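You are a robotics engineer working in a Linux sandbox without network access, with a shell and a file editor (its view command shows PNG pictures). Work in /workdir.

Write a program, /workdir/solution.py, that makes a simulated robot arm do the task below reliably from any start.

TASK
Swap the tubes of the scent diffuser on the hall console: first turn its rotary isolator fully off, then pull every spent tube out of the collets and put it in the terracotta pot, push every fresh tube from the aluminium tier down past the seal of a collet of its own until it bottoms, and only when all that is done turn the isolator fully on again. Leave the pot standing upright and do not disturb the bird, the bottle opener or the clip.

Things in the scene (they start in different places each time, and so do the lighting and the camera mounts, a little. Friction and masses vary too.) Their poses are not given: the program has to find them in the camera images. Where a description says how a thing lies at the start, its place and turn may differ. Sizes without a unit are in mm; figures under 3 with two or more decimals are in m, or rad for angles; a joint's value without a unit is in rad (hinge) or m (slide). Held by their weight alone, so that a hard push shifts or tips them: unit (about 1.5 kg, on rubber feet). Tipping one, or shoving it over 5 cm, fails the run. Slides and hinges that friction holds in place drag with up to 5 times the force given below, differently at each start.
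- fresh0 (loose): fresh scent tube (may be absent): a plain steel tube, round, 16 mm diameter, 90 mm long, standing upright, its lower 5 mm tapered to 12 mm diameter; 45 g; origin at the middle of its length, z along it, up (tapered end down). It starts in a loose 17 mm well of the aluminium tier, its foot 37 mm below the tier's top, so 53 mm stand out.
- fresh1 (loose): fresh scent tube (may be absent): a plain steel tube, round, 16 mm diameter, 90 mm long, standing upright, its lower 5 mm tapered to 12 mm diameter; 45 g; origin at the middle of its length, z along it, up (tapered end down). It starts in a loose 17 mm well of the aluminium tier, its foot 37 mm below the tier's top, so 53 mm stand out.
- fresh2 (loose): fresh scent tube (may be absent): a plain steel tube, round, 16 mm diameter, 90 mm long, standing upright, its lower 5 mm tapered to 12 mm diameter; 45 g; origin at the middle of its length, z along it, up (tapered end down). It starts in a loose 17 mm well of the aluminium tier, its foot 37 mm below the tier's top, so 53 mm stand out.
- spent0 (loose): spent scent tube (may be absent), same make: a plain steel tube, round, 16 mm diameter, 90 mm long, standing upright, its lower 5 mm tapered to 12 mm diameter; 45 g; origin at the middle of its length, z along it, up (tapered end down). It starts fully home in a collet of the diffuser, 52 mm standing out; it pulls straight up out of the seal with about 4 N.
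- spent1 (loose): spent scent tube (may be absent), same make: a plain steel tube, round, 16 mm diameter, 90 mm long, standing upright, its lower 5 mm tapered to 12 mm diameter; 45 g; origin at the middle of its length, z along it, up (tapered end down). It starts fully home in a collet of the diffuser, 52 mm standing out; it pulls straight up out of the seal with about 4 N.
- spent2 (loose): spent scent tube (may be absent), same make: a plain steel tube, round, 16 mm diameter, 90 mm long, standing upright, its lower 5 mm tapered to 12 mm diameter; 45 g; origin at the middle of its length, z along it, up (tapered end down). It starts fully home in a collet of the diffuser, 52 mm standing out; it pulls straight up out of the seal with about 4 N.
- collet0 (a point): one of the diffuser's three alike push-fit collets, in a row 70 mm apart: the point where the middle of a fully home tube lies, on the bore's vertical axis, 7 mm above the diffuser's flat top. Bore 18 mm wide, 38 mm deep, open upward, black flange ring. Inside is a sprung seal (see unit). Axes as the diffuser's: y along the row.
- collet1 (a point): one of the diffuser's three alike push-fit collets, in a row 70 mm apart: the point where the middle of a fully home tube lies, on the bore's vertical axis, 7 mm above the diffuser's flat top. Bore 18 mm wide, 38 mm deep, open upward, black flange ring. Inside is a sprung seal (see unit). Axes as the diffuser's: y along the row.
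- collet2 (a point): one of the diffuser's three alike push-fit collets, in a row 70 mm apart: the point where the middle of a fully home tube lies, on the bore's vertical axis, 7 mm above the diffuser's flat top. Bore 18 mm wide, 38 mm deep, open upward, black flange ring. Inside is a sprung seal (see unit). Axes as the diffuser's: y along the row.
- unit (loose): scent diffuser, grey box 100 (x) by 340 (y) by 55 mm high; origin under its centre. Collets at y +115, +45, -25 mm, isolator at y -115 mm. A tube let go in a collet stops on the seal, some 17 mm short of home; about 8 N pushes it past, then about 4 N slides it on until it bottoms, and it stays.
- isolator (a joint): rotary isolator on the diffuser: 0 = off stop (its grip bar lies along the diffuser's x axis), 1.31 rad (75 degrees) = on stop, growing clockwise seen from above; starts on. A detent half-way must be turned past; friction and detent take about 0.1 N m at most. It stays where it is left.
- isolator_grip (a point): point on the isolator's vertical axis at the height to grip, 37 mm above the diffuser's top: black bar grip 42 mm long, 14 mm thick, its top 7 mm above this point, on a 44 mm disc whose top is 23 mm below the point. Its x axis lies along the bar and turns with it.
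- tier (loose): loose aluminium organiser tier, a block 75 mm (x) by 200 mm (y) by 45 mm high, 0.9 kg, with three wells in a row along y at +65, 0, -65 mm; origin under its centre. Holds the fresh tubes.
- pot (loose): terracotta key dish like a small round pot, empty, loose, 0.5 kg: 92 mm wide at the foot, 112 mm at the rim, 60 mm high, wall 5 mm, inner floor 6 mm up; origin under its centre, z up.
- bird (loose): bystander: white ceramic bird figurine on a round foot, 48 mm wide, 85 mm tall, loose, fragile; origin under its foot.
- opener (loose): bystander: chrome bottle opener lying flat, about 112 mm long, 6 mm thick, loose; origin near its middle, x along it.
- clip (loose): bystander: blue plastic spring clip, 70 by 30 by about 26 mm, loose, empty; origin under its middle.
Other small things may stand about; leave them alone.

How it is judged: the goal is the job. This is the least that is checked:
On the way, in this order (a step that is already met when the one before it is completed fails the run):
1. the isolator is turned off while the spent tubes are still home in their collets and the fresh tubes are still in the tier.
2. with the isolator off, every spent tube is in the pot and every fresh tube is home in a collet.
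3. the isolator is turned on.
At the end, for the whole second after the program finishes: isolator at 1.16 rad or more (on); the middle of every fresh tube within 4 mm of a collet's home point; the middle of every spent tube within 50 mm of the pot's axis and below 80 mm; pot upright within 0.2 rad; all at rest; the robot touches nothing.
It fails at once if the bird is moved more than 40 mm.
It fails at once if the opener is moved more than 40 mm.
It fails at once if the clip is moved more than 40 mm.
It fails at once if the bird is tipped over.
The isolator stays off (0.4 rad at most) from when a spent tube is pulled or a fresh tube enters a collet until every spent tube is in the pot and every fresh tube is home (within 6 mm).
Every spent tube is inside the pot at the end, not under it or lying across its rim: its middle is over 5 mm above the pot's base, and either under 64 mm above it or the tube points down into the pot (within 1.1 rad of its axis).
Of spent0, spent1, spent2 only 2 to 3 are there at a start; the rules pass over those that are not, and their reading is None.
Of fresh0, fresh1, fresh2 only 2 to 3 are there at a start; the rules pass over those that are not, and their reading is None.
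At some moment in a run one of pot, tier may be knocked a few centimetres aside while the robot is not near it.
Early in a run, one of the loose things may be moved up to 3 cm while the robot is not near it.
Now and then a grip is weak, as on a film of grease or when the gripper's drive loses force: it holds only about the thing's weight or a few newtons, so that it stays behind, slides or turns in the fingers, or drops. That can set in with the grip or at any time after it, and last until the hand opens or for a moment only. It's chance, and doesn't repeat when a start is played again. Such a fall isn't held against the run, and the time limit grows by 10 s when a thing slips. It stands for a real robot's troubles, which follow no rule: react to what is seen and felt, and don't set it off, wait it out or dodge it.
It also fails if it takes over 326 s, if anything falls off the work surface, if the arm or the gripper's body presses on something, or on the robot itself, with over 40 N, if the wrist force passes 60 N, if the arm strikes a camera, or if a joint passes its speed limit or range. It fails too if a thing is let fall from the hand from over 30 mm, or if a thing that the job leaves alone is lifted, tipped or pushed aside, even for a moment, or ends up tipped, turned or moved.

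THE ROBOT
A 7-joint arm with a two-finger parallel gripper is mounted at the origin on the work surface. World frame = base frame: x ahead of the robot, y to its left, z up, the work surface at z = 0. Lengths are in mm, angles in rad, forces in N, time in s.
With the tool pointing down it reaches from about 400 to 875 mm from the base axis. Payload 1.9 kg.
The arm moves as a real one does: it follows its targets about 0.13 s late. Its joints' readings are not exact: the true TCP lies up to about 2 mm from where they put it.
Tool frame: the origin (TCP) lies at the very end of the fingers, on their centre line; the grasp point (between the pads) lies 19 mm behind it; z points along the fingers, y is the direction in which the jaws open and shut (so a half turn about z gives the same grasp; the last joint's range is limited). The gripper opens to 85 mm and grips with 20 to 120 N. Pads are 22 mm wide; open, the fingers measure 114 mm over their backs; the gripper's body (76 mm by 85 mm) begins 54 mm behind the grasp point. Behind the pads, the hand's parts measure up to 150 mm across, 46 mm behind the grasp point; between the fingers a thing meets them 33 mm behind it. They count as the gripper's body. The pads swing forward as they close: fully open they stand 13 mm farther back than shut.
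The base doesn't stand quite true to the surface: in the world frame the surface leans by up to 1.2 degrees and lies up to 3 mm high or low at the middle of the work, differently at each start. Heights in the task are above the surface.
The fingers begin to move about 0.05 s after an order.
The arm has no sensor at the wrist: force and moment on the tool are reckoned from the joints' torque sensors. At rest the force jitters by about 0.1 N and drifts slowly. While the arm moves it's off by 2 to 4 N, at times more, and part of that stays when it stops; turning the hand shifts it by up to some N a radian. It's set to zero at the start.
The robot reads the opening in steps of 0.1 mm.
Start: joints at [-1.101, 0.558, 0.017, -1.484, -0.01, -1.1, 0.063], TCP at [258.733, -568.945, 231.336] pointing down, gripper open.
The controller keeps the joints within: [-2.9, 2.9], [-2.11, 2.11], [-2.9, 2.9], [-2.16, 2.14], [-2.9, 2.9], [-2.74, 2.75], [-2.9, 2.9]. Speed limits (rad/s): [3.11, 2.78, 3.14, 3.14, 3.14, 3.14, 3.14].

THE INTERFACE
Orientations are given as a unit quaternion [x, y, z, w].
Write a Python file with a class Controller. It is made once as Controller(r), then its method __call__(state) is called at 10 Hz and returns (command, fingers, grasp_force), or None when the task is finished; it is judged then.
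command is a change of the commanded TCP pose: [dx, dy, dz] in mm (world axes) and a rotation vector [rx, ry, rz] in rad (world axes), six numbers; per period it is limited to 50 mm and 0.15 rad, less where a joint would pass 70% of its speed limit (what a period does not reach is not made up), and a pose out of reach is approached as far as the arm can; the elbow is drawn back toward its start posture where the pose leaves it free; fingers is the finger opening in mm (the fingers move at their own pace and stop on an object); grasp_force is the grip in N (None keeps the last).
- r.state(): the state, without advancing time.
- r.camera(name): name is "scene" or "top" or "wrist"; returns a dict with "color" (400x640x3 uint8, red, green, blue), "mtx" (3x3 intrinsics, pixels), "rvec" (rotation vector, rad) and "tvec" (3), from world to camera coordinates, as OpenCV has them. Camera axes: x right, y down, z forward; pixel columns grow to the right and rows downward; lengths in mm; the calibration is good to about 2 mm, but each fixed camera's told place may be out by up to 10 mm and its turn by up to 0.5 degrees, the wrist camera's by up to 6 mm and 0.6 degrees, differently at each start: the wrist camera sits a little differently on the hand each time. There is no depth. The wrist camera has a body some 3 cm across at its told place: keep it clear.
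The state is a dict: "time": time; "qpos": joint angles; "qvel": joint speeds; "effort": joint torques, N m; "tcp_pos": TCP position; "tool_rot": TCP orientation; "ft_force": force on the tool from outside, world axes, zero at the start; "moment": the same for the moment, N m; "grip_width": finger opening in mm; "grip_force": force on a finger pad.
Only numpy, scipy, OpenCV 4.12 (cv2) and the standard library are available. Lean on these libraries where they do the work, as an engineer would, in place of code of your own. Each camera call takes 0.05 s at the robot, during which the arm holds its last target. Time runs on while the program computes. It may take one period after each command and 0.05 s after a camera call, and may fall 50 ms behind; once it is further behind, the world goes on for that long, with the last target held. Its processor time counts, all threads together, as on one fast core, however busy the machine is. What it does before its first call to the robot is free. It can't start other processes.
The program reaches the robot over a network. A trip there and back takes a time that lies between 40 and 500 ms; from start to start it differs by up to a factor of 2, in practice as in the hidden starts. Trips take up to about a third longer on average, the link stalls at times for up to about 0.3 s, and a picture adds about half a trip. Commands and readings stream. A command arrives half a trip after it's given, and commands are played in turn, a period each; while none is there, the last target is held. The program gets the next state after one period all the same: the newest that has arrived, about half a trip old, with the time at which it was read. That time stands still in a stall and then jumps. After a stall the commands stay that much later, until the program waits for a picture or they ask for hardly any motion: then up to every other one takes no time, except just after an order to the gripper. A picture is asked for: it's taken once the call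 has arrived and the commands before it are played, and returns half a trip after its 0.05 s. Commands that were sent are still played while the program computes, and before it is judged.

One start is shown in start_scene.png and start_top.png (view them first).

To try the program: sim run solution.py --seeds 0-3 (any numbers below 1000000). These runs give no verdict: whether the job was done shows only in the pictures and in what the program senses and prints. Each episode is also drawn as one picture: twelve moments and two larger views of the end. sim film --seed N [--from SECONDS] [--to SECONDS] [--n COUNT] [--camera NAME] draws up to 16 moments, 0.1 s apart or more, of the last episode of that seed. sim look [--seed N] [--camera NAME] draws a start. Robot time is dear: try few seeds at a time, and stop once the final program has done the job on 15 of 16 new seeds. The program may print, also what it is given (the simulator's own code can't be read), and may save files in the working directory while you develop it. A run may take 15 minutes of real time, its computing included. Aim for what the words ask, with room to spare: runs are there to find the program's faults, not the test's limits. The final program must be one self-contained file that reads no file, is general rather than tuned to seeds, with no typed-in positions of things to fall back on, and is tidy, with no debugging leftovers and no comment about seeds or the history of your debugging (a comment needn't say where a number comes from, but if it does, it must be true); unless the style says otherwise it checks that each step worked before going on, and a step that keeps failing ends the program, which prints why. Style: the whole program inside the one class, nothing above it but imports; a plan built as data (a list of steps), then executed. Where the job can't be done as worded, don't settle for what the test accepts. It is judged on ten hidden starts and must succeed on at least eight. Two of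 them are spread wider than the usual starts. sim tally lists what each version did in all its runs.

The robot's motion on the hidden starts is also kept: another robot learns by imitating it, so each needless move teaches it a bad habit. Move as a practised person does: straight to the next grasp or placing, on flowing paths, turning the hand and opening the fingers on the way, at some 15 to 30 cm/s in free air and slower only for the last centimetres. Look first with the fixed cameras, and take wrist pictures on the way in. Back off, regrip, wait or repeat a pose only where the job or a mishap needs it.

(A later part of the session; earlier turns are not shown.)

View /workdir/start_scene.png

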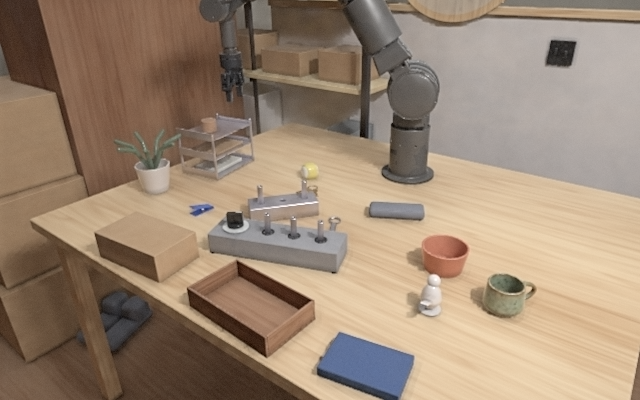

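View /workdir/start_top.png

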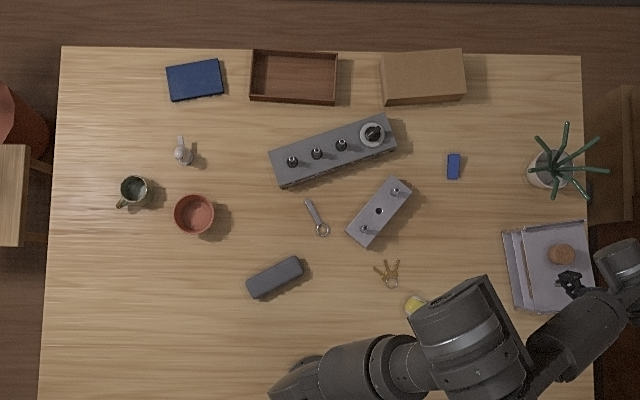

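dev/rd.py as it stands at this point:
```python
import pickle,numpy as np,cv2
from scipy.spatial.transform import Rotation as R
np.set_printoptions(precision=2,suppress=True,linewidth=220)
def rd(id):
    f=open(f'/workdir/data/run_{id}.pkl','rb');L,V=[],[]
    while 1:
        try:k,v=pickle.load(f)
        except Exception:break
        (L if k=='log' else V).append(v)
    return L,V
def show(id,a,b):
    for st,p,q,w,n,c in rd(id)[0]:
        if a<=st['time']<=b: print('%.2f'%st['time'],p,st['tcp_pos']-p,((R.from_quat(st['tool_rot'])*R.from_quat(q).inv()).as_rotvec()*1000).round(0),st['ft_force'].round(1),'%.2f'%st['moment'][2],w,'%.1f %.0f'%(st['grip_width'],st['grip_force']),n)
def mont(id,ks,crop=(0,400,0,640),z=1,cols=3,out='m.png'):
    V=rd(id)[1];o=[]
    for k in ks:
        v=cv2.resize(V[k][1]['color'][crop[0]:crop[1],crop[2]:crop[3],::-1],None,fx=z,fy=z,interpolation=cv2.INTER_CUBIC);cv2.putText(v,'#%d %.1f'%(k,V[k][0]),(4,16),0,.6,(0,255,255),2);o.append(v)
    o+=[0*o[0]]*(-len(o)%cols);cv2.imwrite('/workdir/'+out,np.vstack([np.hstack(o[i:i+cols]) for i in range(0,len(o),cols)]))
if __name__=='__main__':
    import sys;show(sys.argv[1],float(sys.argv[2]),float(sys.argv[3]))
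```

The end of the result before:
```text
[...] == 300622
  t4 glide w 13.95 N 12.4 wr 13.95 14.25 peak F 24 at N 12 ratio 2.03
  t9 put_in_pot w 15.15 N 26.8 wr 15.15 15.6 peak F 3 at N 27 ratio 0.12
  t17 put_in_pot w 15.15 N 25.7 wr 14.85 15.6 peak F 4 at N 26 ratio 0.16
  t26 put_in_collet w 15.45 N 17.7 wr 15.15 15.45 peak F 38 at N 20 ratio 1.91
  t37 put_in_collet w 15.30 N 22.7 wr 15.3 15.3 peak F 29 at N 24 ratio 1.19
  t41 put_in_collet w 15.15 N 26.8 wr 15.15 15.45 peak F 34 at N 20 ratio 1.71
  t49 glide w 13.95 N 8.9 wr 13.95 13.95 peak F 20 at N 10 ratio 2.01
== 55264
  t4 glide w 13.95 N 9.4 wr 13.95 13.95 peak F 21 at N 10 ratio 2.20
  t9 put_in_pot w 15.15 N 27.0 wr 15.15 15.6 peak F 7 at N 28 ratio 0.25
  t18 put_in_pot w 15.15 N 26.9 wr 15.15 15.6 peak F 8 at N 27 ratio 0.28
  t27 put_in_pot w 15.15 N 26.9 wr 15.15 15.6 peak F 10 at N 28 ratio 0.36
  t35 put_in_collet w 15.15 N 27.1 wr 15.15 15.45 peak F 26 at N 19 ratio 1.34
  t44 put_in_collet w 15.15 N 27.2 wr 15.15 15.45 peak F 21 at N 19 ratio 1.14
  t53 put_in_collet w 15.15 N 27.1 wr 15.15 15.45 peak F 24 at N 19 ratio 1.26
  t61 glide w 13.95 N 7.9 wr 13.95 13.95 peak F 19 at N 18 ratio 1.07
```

```bash
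cd /workdir && python3 dev/rd.py 300622 25.5 40.5 | cut -c1-140; cd dev; python3 -c "
import rd,cv2,numpy as np
print([round(v[0],1) for v in rd.rd(300622)[1]])
rd.mont(300622,[5,8,9,11,12,13,14,15],(130,400,200,440),1.8,4,'m.png')"
```

View /workdir/m.png

```text
25.53 [567.16 154.27  65.64] [ 2.02  0.48 28.13] [ 1. -3.  1.] [ 1.3 -2.1  3.8] -0.13 34 34.0 0 move_tube/take/grasp/glide
25.63 [567.16 154.27  65.64] [ 1.41  0.16 18.08] [ 0. -2.  1.] [ 2.4 -0.1  4.7] -0.03 34 34.0 0 move_tube/take/grasp/close/wait
25.73 [567.16 154.27  65.64] [ 0.95 -0.1   8.4 ] [-0. -1.  1.] [1.3 0.6 4.5] 0.01 0 34.0 0 move_tube/take/grasp/close/wait
25.83 [567.16 154.27  65.64] [ 0.27 -0.39  1.71] [-1.  1.  1.] [ 2.6 -0.4  2.6] -0.06 0 34.0 0 move_tube/take/grasp/close/wait
25.93 [567.16 154.27  65.64] [ 0.23 -0.45 -0.18] [-1.  1.  1.] [ 3.6 -0.3  3.3] -0.05 0 31.5 0 move_tube/take/grasp/close/wait
26.03 [567.14 154.29  68.99] [ 0.5  -0.37 -3.51] [-1.  0.  2.] [ 3.  -0.8  3.4] -0.08 0 16.9 0 move_tube/put_in_collet/approach/fly/glide
26.13 [567.08 154.35  77.29] [  0.59  -0.43 -11.78] [-1. -0.  3.] [ 1.8 -0.7  8.3] -0.06 0 15.1 28 move_tube/put_in_collet/approach/fly/glid
26.24 [567.02 154.41  86.67] [  0.65  -0.5  -21.16] [-1. -0.  3.] [ 1.9 -1.3  7.8] -0.06 0 15.1 28 move_tube/put_in_collet/approach/fly/glid
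26.32 [566.96 154.47  96.06] [  0.57   0.32 -30.03] [ 1. -1.  2.] [ 1.7 -2.5  1.8] -0.11 0 15.1 27 move_tube/put_in_collet/approach/fly/glid
26.43 [566.89 154.54 105.56] [ -0.65   0.36 -34.04] [1. 1. 3.] [ 5.1 -0.5 -2.4] -0.04 0 15.1 27 move_tube/put_in_collet/approach/fly/glide
26.54 [566.8  154.63 118.73] [ -0.73   1.03 -37.04] [2. 1. 3.] [ 3.4 -2.2 -2.2] -0.05 0 15.1 27 move_tube/put_in_collet/approach/fly/glide
26.64 [566.67 154.76 138.07] [ -0.43   0.7  -46.18] [2. 1. 2.] [ 1.9  0.2 -1.1] -0.01 0 15.1 27 move_tube/put_in_collet/approach/fly/glide
26.73 [566.53 154.56 157.63] [ -0.15   0.61 -56.67] [2. 1. 1.] [ 2.8  1.3 -1.2] 0.04 0 15.1 27 move_tube/put_in_collet/approach/fly/glide
26.83 [566.37 150.54 174.73] [ -0.25   4.38 -62.56] [1. 2. 1.] [ 2.6  0.6 -1.4] 0.01 0 15.1 27 move_tube/put_in_collet/approach/fly/glide
26.93 [566.15 140.   188.66] [ -0.38  14.91 -60.83] [1. 3. 1.] [ 2.7 -0.2 -1.5] -0.04 0 15.1 27 move_tube/put_in_collet/approach/fly/glide
27.03 [565.9  124.15 196.1 ] [ -0.14  31.07 -49.04] [2. 2. 1.] [ 1.2  0.1 -0.9] -0.01 0 15.1 27 move_tube/put_in_collet/approach/fly/glide
27.14 [565.68 106.62 198.02] [ -0.43  48.64 -30.8 ] [4. 1. 4.] [ 2.5 -0.  -1.2] -0.06 0 15.1 27 move_tube/put_in_collet/approach/fly/glide
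27.24 [565.42  85.59 198.17] [ -0.94  64.68 -15.63] [4. 0. 9.] [3.6 1.7 1.4] -0.01 0 15.1 27 move_tube/put_in_collet/approach/fly/glide
27.33 [565.13  61.41 198.33] [-0.95 75.37 -6.27] [3. 0. 8.] [ 1.5  2.5 -0.8] 0.09 0 15.1 27 move_tube/put_in_collet/approach/fly/glide
27.44 [564.9   42.77 198.45] [ 2.66 73.57  0.44] [ 2. -5.  5.] [3.1 2.6 0.3] 0.10 0 15.1 27 move_tube/put_in_collet/approach/fly/glide
27.53 [564.75  30.29 198.54] [ 3.87 66.97  1.91] [ 0. -6.  4.] [ 2.6  2.6 -0.3] 0.10 0 15.1 27 move_tube/put_in_collet/approach/fly/glide
27.63 [563.34  21.07 191.43] [ 4.81 53.11  9.42] [-1. -3.  1.] [ 0.9 -0.3  1.3] -0.00 0 15.1 27 move_tube/put_in_collet/glide
27.98 [561.8   10.88 182.2 ] [ 4.16 18.66 17.67] [ 0. -2. -9.] [2.1 1.5 1.5] 0.07 0 15.1 27 move_tube/put_in_collet/glide
28.07 [560.91   4.83 171.4 ] [ 4.65 24.26 27.45] [ 1. -3. -7.] [2.2 3.  2.8] 0.10 0 15.1 27 move_tube/put_in_collet/glide
28.09 [560.65   2.69 160.01] [ 4.88 25.87 38.45] [ 2. -4. -7.] [2.8 2.6 2.6] 0.07 0 15.1 27 move_tube/put_in_collet/glide
28.27 [560.71   2.56 149.25] [ 1.93 12.62 36.71] [ 1. -1. -2.] [2.4 0.1 2.4] 0.00 0 15.1 27 move_tube/put_in_collet/glide
28.38 [560.74   2.51 142.99] [ 1.07  7.21 36.97] [ 1.  0. -3.] [2.  2.3 2. ] 0.10 0 15.1 27 move_tube/put_in_collet/glide
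28.47 [560.77   2.46 137.62] [ 0.9   3.05 34.73] [ 1. -1. -1.] [0.5 1.5 2.7] 0.09 0 15.1 27 move_tube/put_in_collet/glide
28.57 [560.8    2.42 132.25] [ 0.1   0.22 28.03] [ 0. -0. -1.] [2.3 1.8 2.1] 0.07 0 15.1 27 move_tube/put_in_collet/glide
28.68 [560.83   2.38 127.33] [-0.49 -0.39 22.24] [ 0.  2. -1.] [2.3 0.7 1.2] 0.01 0 15.1 27 move_tube/put_in_collet/glide
28.76 [560.85   2.35 123.9 ] [-0.62 -0.4  19.4 ] [ 0.  3. -1.] [2.5 0.9 2.8] 0.02 15.3 15.1 27 move_tube/put_in_collet/glide
28.87 [560.87   2.32 120.48] [-0.24 -0.37 17.28] [ 0.  1. -0.] [ 2.8 -1.   1.9] -0.08 15.3 15.1 27 move_tube/put_in_collet/glide
28.98 [560.89   2.29 117.06] [-0.02 -0.33 15.54] [ 0. -0. -0.] [ 0.7 -2.2  4. ] -0.12 15.3 15.1 27 move_tube/put_in_collet/glide
29.06 [560.91   2.26 113.63] [-0.09 -0.33 14.96] [-0.  0. -0.] [ 1.4 -0.6  1.8] -0.05 15.3 15.1 27 move_tube/put_in_collet/glide
29.17 [560.93   2.24 110.21] [-0.18 -0.6  14.09] [-0.  0. -1.] [0.5 0.7 2.4] 0.03 15.3 15.3 17 move_tube/put_in_collet/glide
29.27 [560.95   2.21 106.79] [-0.08 -1.03 14.18] [-0.  0. -1.] [ 0.9 -0.3  3.1] -0.02 15.3 15.3 17 move_tube/put_in_collet/glide
29.37 [560.97   2.18 103.36] [-0.07 -1.16 14.26] [-0. -0. -2.] [ 0.8 -0.4  3.2] -0.03 15.3 15.3 17 move_tube/put_in_collet/glide
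29.48 [560.99   2.15  99.94] [-0.1  -1.19 13.95] [-0. -0. -2.] [ 1.6 -0.3  4. ] -0.03 15.3 15.3 17 move_tube/put_in_collet/glide
29.56 [560.97   2.18 102.96] [ 0.71 -1.26  9.28] [-1. -2. -1.] [-0.7  1.7 38. ] -0.05 15.3 15.4 20 move_tube/put_in_collet/approach/fly/glid
29.66 [560.92   2.24 111.25] [ 1.54 -1.13 -1.51] [-0. -3. -1.] [-1.5  3.   5.3] -0.03 15.3 15.4 18 move_tube/put_in_collet/approach/fly/glid
29.77 [560.87   2.32 120.41] [ -0.26  -0.84 -16.07] [ 1.  0. -3.] [0.7 7.  3.7] 0.04 15.3 15.4 19 move_tube/put_in_collet/approach/fly/glide
29.87 [560.82   2.4  129.57] [ -0.35  -0.91 -28.09] [ 1.  1. -3.] [1.1 6.7 2.3] -0.01 15.3 15.4 19 move_tube/put_in_collet/approach/fly/glid
29.95 [560.77   2.47 138.73] [ -0.23  -0.97 -37.01] [ 1.  1. -3.] [0.3 6.7 0.1] 0.03 15.3 15.4 19 move_tube/put_in_collet/approach/fly/glide
30.06 [560.7    2.57 150.58] [ -2.21  -1.07 -45.15] [ 1.  5. -3.] [ 3.1  6.6 -1.1] 0.04 15.3 15.4 19 move_tube/put_in_collet/approach/fly/gl
30.16 [560.6    2.71 168.29] [ -4.07  -1.24 -55.88] [ 2.  8. -3.] [ 3.   0.4 -2.2] -0.04 15.3 15.4 17 move_tube/put_in_collet/approach/fly/g
30.27 [560.5    2.86 186.23] [ -3.98  -1.03 -62.78] [ 3. 10. -3.] [ 2.5 -0.3 -1.6] -0.05 15.3 15.4 17 move_tube/put_in_collet/approach/fly/g
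30.37 [560.43   2.96 198.32] [ -2.14  -0.66 -63.08] [ 4.  6. -4.] [ 1.6 -0.7 -0.4] -0.05 15.3 15.4 17 move_tube/put_in_collet/approach/fly/g
30.48 [558.53   3.44 186.42] [  0.49  -1.01 -36.61] [ 4.  5. -5.] [2.3 0.  0. ] -0.02 15.3 15.4 17 move_tube/put_in_collet/glide
30.85 [557.24   3.74 173.4 ] [ 3.37 -2.03 25.17] [ 2. -2. -4.] [2.  0.4 1.1] -0.00 15.3 15.4 17 move_tube/put_in_collet/glide
30.93 [556.79   3.8  161.53] [ 3.6  -2.27 37.13] [ 1. -1. -4.] [2.1 0.2 0.4] -0.02 15.3 15.4 17 move_tube/put_in_collet/glide
31.04 [556.84   3.73 150.27] [ 4.06 -1.53 41.49] [ 1. -4. -3.] [2.8 0.5 3.7] -0.00 15.3 15.4 17 move_tube/put_in_collet/glide
31.13 [556.88   3.69 143.61] [ 0.87 -1.09 34.44] [-1.  2. -1.] [1.5 0.8 1.7] 0.03 15.3 15.4 17 move_tube/put_in_collet/glide
31.25 [556.91   3.65 138.12] [-0.12 -0.93 24.64] [-2.  3.  1.] [ 1.  -0.4  0.9] -0.03 15.3 15.4 17 move_tube/put_in_collet/glide
31.34 [556.94   3.61 132.64] [-0.07 -1.09 20.25] [-3.  3.  2.] [1.8 0.5 3. ] 0.01 15.3 15.4 17 move_tube/put_in_collet/glide
31.45 [556.98   3.58 127.61] [-0.14 -1.27 17.  ] [-4.  3.  4.] [1.6 0.7 1.7] 0.01 15.3 15.4 17 move_tube/put_in_collet/glide
31.54 [557.     3.56 124.18] [ 0.05 -0.61 15.62] [-2.  1.  2.] [2.8 0.3 2.1] -0.01 15.15 15.4 17 move_tube/put_in_collet/glide
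31.65 [557.02   3.53 120.76] [ 0.23 -0.3  13.68] [-1. -0.  2.] [ 3.4 -0.7  2.4] -0.09 15.15 15.4 17 move_tube/put_in_collet/glide
31.74 [557.04   3.51 117.34] [ 0.11 -0.13 12.4 ] [-0. -0.  1.] [3.6 0.7 2.8] -0.01 15.15 15.4 17 move_tube/put_in_collet/glide
31.84 [557.06   3.49 113.91] [-0.06 -0.02 11.52] [-0.  0.  1.] [ 4.1 -0.4  2.2] -0.07 15.15 15.4 17 move_tube/put_in_collet/glide
31.93 [557.08   3.47 110.49] [-0.04  0.05 12.04] [-0.  0.  1.] [ 2.5 -0.9  3.7] -0.08 15.15 15.4 17 move_tube/put_in_collet/glide
32.05 [557.1    3.44 107.06] [-0.01  0.13 11.4 ] [0. 0. 1.] [2.4 0.3 2. ] -0.01 15.15 15.4 17 move_tube/put_in_collet/glide
32.14 [557.12   3.42 103.64] [ 0.01  0.17 11.87] [ 0. -0.  1.] [ 2.3 -1.6  2.1] -0.12 15.15 15.4 17 move_tube/put_in_collet/glide
32.25 [557.14   3.4  100.22] [-0.02  0.2  11.59] [ 0. -0.  1.] [2.5 0.2 2.2] -0.01 15.15 15.4 17 move_tube/put_in_collet/glide
32.34 [557.16   3.37  96.79] [ 0.03  0.22 11.84] [ 0. -0.  1.] [ 2.  -1.6  2.6] -0.10 15.15 15.4 17 move_tube/put_in_collet/glide
32.44 [557.19   3.35  93.37] [ 0.38  0.27 11.96] [-0. -1.  1.] [ 3.1 -0.7  2.1] -0.06 15.15 15.4 17 move_tube/put_in_collet/glide
32.54 [557.21   3.33  89.94] [ 0.28  0.27 11.97] [-0. -1.  1.] [3.  0.6 2.5] 0.01 15.15 15.4 17 move_tube/put_in_collet/glide
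32.64 [557.23   3.3   86.52] [ 0.25  0.29 12.15] [-0. -1.  1.] [4.4 0.  4. ] -0.03 15.15 15.4 17 move_tube/put_in_collet/glide
32.75 [557.24   3.29  84.02] [ 0.28  0.26 11.07] [-0. -1.  1.] [ 5.4 -0.3  5.5] -0.04 15.15 15.4 17 move_tube/put_in_collet/glide
32.83 [557.25   3.28  83.33] [0.67 0.25 9.34] [-0. -2.  1.] [5.  0.7 4.9] 0.04 15.15 15.4 17 move_tube/put_in_collet/glide
32.95 [557.25   3.28  82.65] [ 0.75 -0.19  6.18] [-1. -2.  1.] [4.8 1.3 8.1] 0.06 15.15 15.4 18 move_tube/put_in_collet/glide
33.05 [557.26   3.27  81.96] [ 0.67 -0.57  3.85] [-1. -1.  0.] [4.6 0.9 9. ] 0.03 15.15 15.4 18 move_tube/put_in_collet/glide
33.14 [557.26   3.27  81.28] [ 0.65 -0.63  2.93] [-1. -1.  1.] [4.4 0.8 8.6] 0.01 15.15 15.4 18 move_tube/put_in_collet/glide
33.25 [557.26   3.26  80.59] [ 0.7  -0.66  2.8 ] [-1. -1.  1.] [4.2 0.9 7.7] 0.01 15.15 15.4 18 move_tube/put_in_collet/glide
33.35 [557.27   3.26  79.91] [ 0.74 -0.66  2.89] [-1. -2.  1.] [3.9 0.7 8.1] 0.00 15.15 15.4 18 move_tube/put_in_collet/glide
33.45 [557.27   3.26  79.22] [ 0.68 -0.48  2.87] [-1. -1.  0.] [ 4.3 -1.1  7.4] -0.02 15.15 15.4 18 move_tube/put_in_collet/glide
33.54 [557.28   3.25  78.61] [ 0.66 -0.47  2.82] [-0. -1.  0.] [ 5.1 -0.3  7. ] 0.01 15.15 15.4 18 move_tube/put_in_collet/glide
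33.65 [557.28   3.25  78.61] [ 0.66 -0.46  2.06] [-0. -1.  0.] [ 5.5 -1.3  7.6] -0.03 15.15 15.4 18 move_tube/put_in_collet/wait
33.74 [557.28   3.25  78.61] [ 0.66 -0.44  1.42] [-0. -1.  0.] [ 4.5 -1.2  7.8] -0.02 15.15 15.4 18 move_tube/put_in_collet/wait
33.85 [557.28   3.25  78.61] [ 0.64 -0.42  0.71] [-0. -1.  1.] [ 4.8 -1.4  8.4] -0.03 15.15 15.4 18 move_tube/put_in_collet/wait
33.95 [557.28   3.25  78.61] [ 0.6  -0.41  0.36] [-0. -1.  1.] [ 5.3 -1.8  7.5] -0.05 15.15 15.4 18 move_tube/put_in_collet/wait
34.04 [557.28   3.25  78.61] [ 0.57 -0.38  0.27] [-0. -1.  1.] [ 5.5 -2.1  7.4] -0.05 15.15 15.4 18 move_tube/put_in_collet/wait
34.15 [557.28   3.25  78.61] [ 0.5  -0.33  0.24] [-0. -1.  0.] [ 5.6 -2.7  7.8] -0.06 34 15.4 18 move_tube/put_in_collet/release/wait
34.23 [557.28   3.25  78.61] [ 0.48 -0.31  0.23] [ 0. -1.  0.] [ 5.8 -2.8  8.1] -0.05 34 15.4 18 move_tube/put_in_collet/release/wait
34.34 [557.25   3.27  82.06] [ 0.12 -0.11 -3.43] [ 1. -0. -0.] [ 1.1 -0.5  2.4] -0.04 34 17.8 0 move_tube/retrieve/find_standing/approach/fl
34.67 [557.19   3.34  92.23] [ -0.7   -0.1  -14.23] [ 1.  2. -0.] [ 2.  -0.4  2.5] -0.04 34 34.0 0 move_tube/retrieve/find_standing/approach
34.73 [557.09   3.46 109.04] [ -0.6   -0.22 -31.05] [ 1.  2. -0.] [ 2.1 -0.3  2.4] -0.04 34 34.0 0 move_tube/retrieve/find_standing/approach
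34.73 [556.95   3.61 131.91] [ -0.46  -0.37 -53.92] [ 1.  2. -0.] [ 2.1 -0.3  2.4] -0.04 34 34.0 0 move_tube/retrieve/find_standing/approach
34.97 [557.37   3.59 157.88] [ -1.8   -0.08 -72.25] [ 2.  5. -0.] [1.4 0.3 0.9] 0.00 34 34.0 0 move_tube/retrieve/find_standing/approach/fly
35.07 [559.38   3.03 177.62] [ -1.07   0.87 -84.85] [ 3. -3. -0.] [ 2.9  1.2 -0.7] 0.04 34 34.0 0 move_tube/retrieve/find_standing/approach/
35.17 [561.15   2.52 190.63] [ -4.19   1.67 -89.4 ] [ 4.  2. -0.] [ 2.9  0.3 -0. ] -0.02 34 34.0 0 move_tube/retrieve/find_standing/approach
35.27 [561.06   2.68 178.53] [ -5.14   2.2  -58.08] [ 6.  5. -2.] [ 3.  -0.4 -0.8] -0.06 34 34.0 0 move_tube/retrieve/grasp/glide
35.71 [560.94   2.91 160.57] [ 0.17  1.93 29.9 ] [ 5. -2.  1.] [ 1.9  1.8 -1.3] 0.08 34 34.0 0 move_tube/retrieve/grasp/glide
35.80 [560.8    3.17 140.09] [ 0.03  0.57 50.67] [ 3. -1.  0.] [ 1.7  1.5 -0.6] 0.06 34 34.0 0 move_tube/retrieve/grasp/glide
35.91 [560.79   3.25 124.53] [ 1.72 -0.53 60.51] [ 1. -4. -1.] [2.3 0.3 3.3] -0.00 34 34.0 0 move_tube/retrieve/grasp/glide
36.01 [560.86   3.19 110.94] [ 0.61 -1.01 57.58] [-1. -0. -1.] [ 1.3 -1.3  3.1] -0.09 34 34.0 0 move_tube/retrieve/grasp/glide
36.11 [560.92   3.13 100.77] [ 1.54 -1.41 49.37] [-2. -1. -1.] [ 2.4 -0.7  1.7] -0.06 34 34.0 0 move_tube/retrieve/grasp/glide
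36.22 [560.98   3.08  90.7 ] [ 2.05 -1.87 41.33] [-4. -1. -0.] [2.9 1.1 2.6] 0.02 34 34.0 0 move_tube/retrieve/grasp/glide
36.31 [561.04   3.04  82.08] [ 2.47 -2.18 37.14] [-6. -2.  1.] [ 1.2 -0.1  2.6] -0.02 34 34.0 0 move_tube/retrieve/grasp/glide
36.41 [561.05   3.02  79.04] [ 1.97 -2.6  28.17] [-7. -2.  3.] [ 2.1 -0.   2.1] -0.02 34 34.0 0 move_tube/retrieve/grasp/glide
36.51 [561.05   3.02  79.04] [ 1.13 -2.9  17.53] [-5. -2. -0.] [2.4 0.3 2.3] -0.01 34 34.0 0 move_tube/retrieve/grasp/close/wait
36.61 [561.05   3.02  79.04] [ 0.56 -2.62  7.96] [-4. -1. -1.] [2.8 0.1 2.3] -0.02 0 34.0 0 move_tube/retrieve/grasp/close/wait
36.72 [561.05   3.02  79.04] [-0.11 -1.46  1.37] [-2.  2. -0.] [ 2.6 -0.6  1.5] -0.07 0 34.0 0 move_tube/retrieve/grasp/close/wait
36.80 [561.05   3.02  79.04] [-0.11 -1.07  0.07] [-1.  1. -0.] [ 2.7 -1.2  1.2] -0.09 0 31.5 0 move_tube/retrieve/grasp/close/wait
36.91 [561.08   3.    77.32] [ 0.08 -0.79  1.72] [-0.  1. -0.] [ 2.1 -1.1  2.1] -0.11 15.15 15.8 3 move_tube/put_in_collet/glide
36.99 [561.09   3.    76.63] [ 0.08 -0.65  2.35] [-0.  0. -0.] [ 2.  -2.4 -3.7] -0.11 15.15 15.0 31 move_tube/put_in_collet/glide
37.11 [561.09   2.99  75.94] [ 0.08 -0.56  3.06] [ 0.  0. -0.] [ 1.5 -1.8 -1.4] -0.08 15.15 15.0 31 move_tube/put_in_collet/glide
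37.21 [561.1    2.99  75.25] [ 0.36 -0.53  3.65] [ 0. -1. -0.] [ 1.  -1.5  1.3] -0.06 15.15 15.1 23 move_tube/put_in_collet/glide
37.31 [561.1    2.99  74.56] [ 0.39 -0.58  3.82] [ 0. -2. -0.] [ 0.9 -1.5  7.2] -0.07 15.15 15.3 22 move_tube/put_in_collet/glide
37.41 [561.11   2.98  73.86] [ 0.37 -0.59  3.53] [ 0. -1.  0.] [ 1.3 -0.2  7.6] -0.02 15.15 15.3 22 move_tube/put_in_collet/glide
37.52 [561.11   2.98  73.17] [ 0.37 -0.61  3.37] [-0. -1.  0.] [1.1 0.  6.7] -0.01 15.15 15.3 22 move_tube/put_in_collet/glide
37.61 [561.12   2.97  72.48] [ 0.38 -0.61  3.43] [-0. -1.  0.] [1.3 0.7 7.9] 0.01 15.15 15.3 22 move_tube/put_in_collet/glide
37.71 [561.12   2.97  71.91] [ 0.38 -0.63  3.33] [-0. -1.  0.] [1.3 1.2 7.4] 0.02 15.15 15.3 22 move_tube/put_in_collet/glide
37.82 [561.12   2.97  71.91] [ 0.57 -0.68  3.03] [-0. -2.  1.] [-0.1  1.4 21.6] 0.00 34 15.3 23 move_tube/put_in_collet/release/wait
37.92 [561.12   2.97  71.91] [ 0.74 -0.67  2.92] [-0. -2.  1.] [-1.6  1.6 28.5] -0.01 34 15.3 24 move_tube/put_in_collet/release/wait
38.01 [561.1    2.99  75.2 ] [ 0.94 -0.58 -0.87] [-0. -3.  1.] [0.9 0.7 1.2] 0.02 34 17.7 0 move_tube/take/approach/fly/glide
38.33 [561.04   3.04  84.35] [  0.05  -0.46 -12.39] [ 1.  0. -0.] [1.9 1.6 2. ] 0.07 34 34.0 0 move_tube/take/approach/fly/glide
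38.42 [560.95   3.12  99.74] [  0.16  -0.54 -27.78] [ 1.  0. -0.] [1.9 1.7 2. ] 0.07 34 34.0 0 move_tube/take/approach/fly/glide
38.53 [560.82   3.23 119.85] [  0.08  -0.62 -46.64] [ 1.  0. -0.] [1.4 1.3 0.6] 0.05 34 34.0 0 move_tube/take/approach/fly/glide
38.63 [560.72   3.31 136.26] [ -1.42  -0.51 -56.29] [ 1.  4. -0.] [ 3.4  0.1 -0.7] -0.03 34 34.0 0 move_tube/take/approach/fly/glide
38.73 [561.44   5.01 148.13] [ -1.53  -1.67 -54.84] [ 3.  4. -0.] [ 1.9  1.1 -1.8] 0.04 34 34.0 0 move_tube/take/approach/fly/glide
38.83 [564.75  12.05 156.85] [ -4.94  -8.11 -47.25] [ 5.  3. -1.] [ 2.8  1.3 -0.1] 0.03 34 34.0 0 move_tube/take/approach/fly/glide
38.93 [569.73  22.43 159.61] [ -9.91 -17.83 -30.77] [ 7.  1. -3.] [1.2 1.8 0.6] 0.08 34 34.0 0 move_tube/take/approach/fly/glide
39.03 [576.14  35.76 160.11] [-15.81 -30.18 -17.34] [ 9.  1. -7.] [ 2.1 -0.1 -0.9] -0.01 34 34.0 0 move_tube/take/approach/fly/glide
39.13 [585.21  54.58 160.82] [-21.93 -44.7   -7.89] [ 7.  0. -7.] [ 1.5 -0.4 -0.4] -0.01 34 34.0 0 move_tube/take/approach/fly/glide
39.23 [595.62  76.22 161.63] [-28.16 -59.01  -3.76] [ 4. -0. -6.] [ 1.7 -0.7  0.1] -0.04 34 34.0 0 move_tube/take/approach/fly/glide
39.33 [603.65  92.9  162.25] [-30.19 -64.98  -1.5 ] [ 1. -1. -7.] [ 1.4 -0.1  1.2] 0.01 34 34.0 0 move_tube/take/approach/fly/glide
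39.42 [609.05 104.12 162.67] [-27.5  -59.74  -1.07] [ 0. -1. -6.] [-0.1 -1.4 -0.1] -0.05 34 34.0 0 move_tube/take/approach/fly/glide
39.43 [613.74 112.55 154.72] [-31.43 -66.5    6.92] [ 0. -1. -6.] [ 0.5 -1.3  0.9] -0.06 34 34.0 0 move_tube/take/grasp/glide
39.91 [620.72 125.11 142.86] [-11.87 -21.35  19.68] [1. 0. 0.] [ 0.7 -0.9  1.6] -0.07 34 34.0 0 move_tube/take/grasp/glide
40.01 [627.68 137.63 131.05] [-18.29 -33.81  31.55] [ 0. -0. -2.] [ 1.2 -1.3  1.7] -0.05 34 34.0 0 move_tube/take/grasp/glide
40.11 [632.35 146.01 122.34] [-20.21 -37.17  36.13] [-1.  2. -4.] [-0.3 -1.3  2.6] -0.03 34 34.0 0 move_tube/take/grasp/glide
40.21 [634.88 150.45 111.65] [-16.35 -29.96  35.84] [ 0.  1. -2.] [2.2 0.8 2.4] 0.03 34 34.0 0 move_tube/take/grasp/glide
40.30 [635.28 150.99  99.41] [-11.23 -19.04  36.02] [-0.  3. -0.] [ 1.7 -0.6  2.5] -0.07 34 34.0 0 move_tube/take/grasp/glide
40.42 [635.35 150.93  88.85] [-5.38 -7.19 33.6 ] [-0.  4.  1.] [-0.  -0.1  2.5] -0.03 34 34.0 0 move_tube/take/grasp/glide
[0.1, 0.3, 2.3, 6.5, 7.7, 11.6, 13.6, 15.8, 19.8, 21.8, 24.3, 27.9, 30.7, 34.6, 35.6, 38.2, 39.8, 43.3, 46.6, 48.1, 51.8]
```

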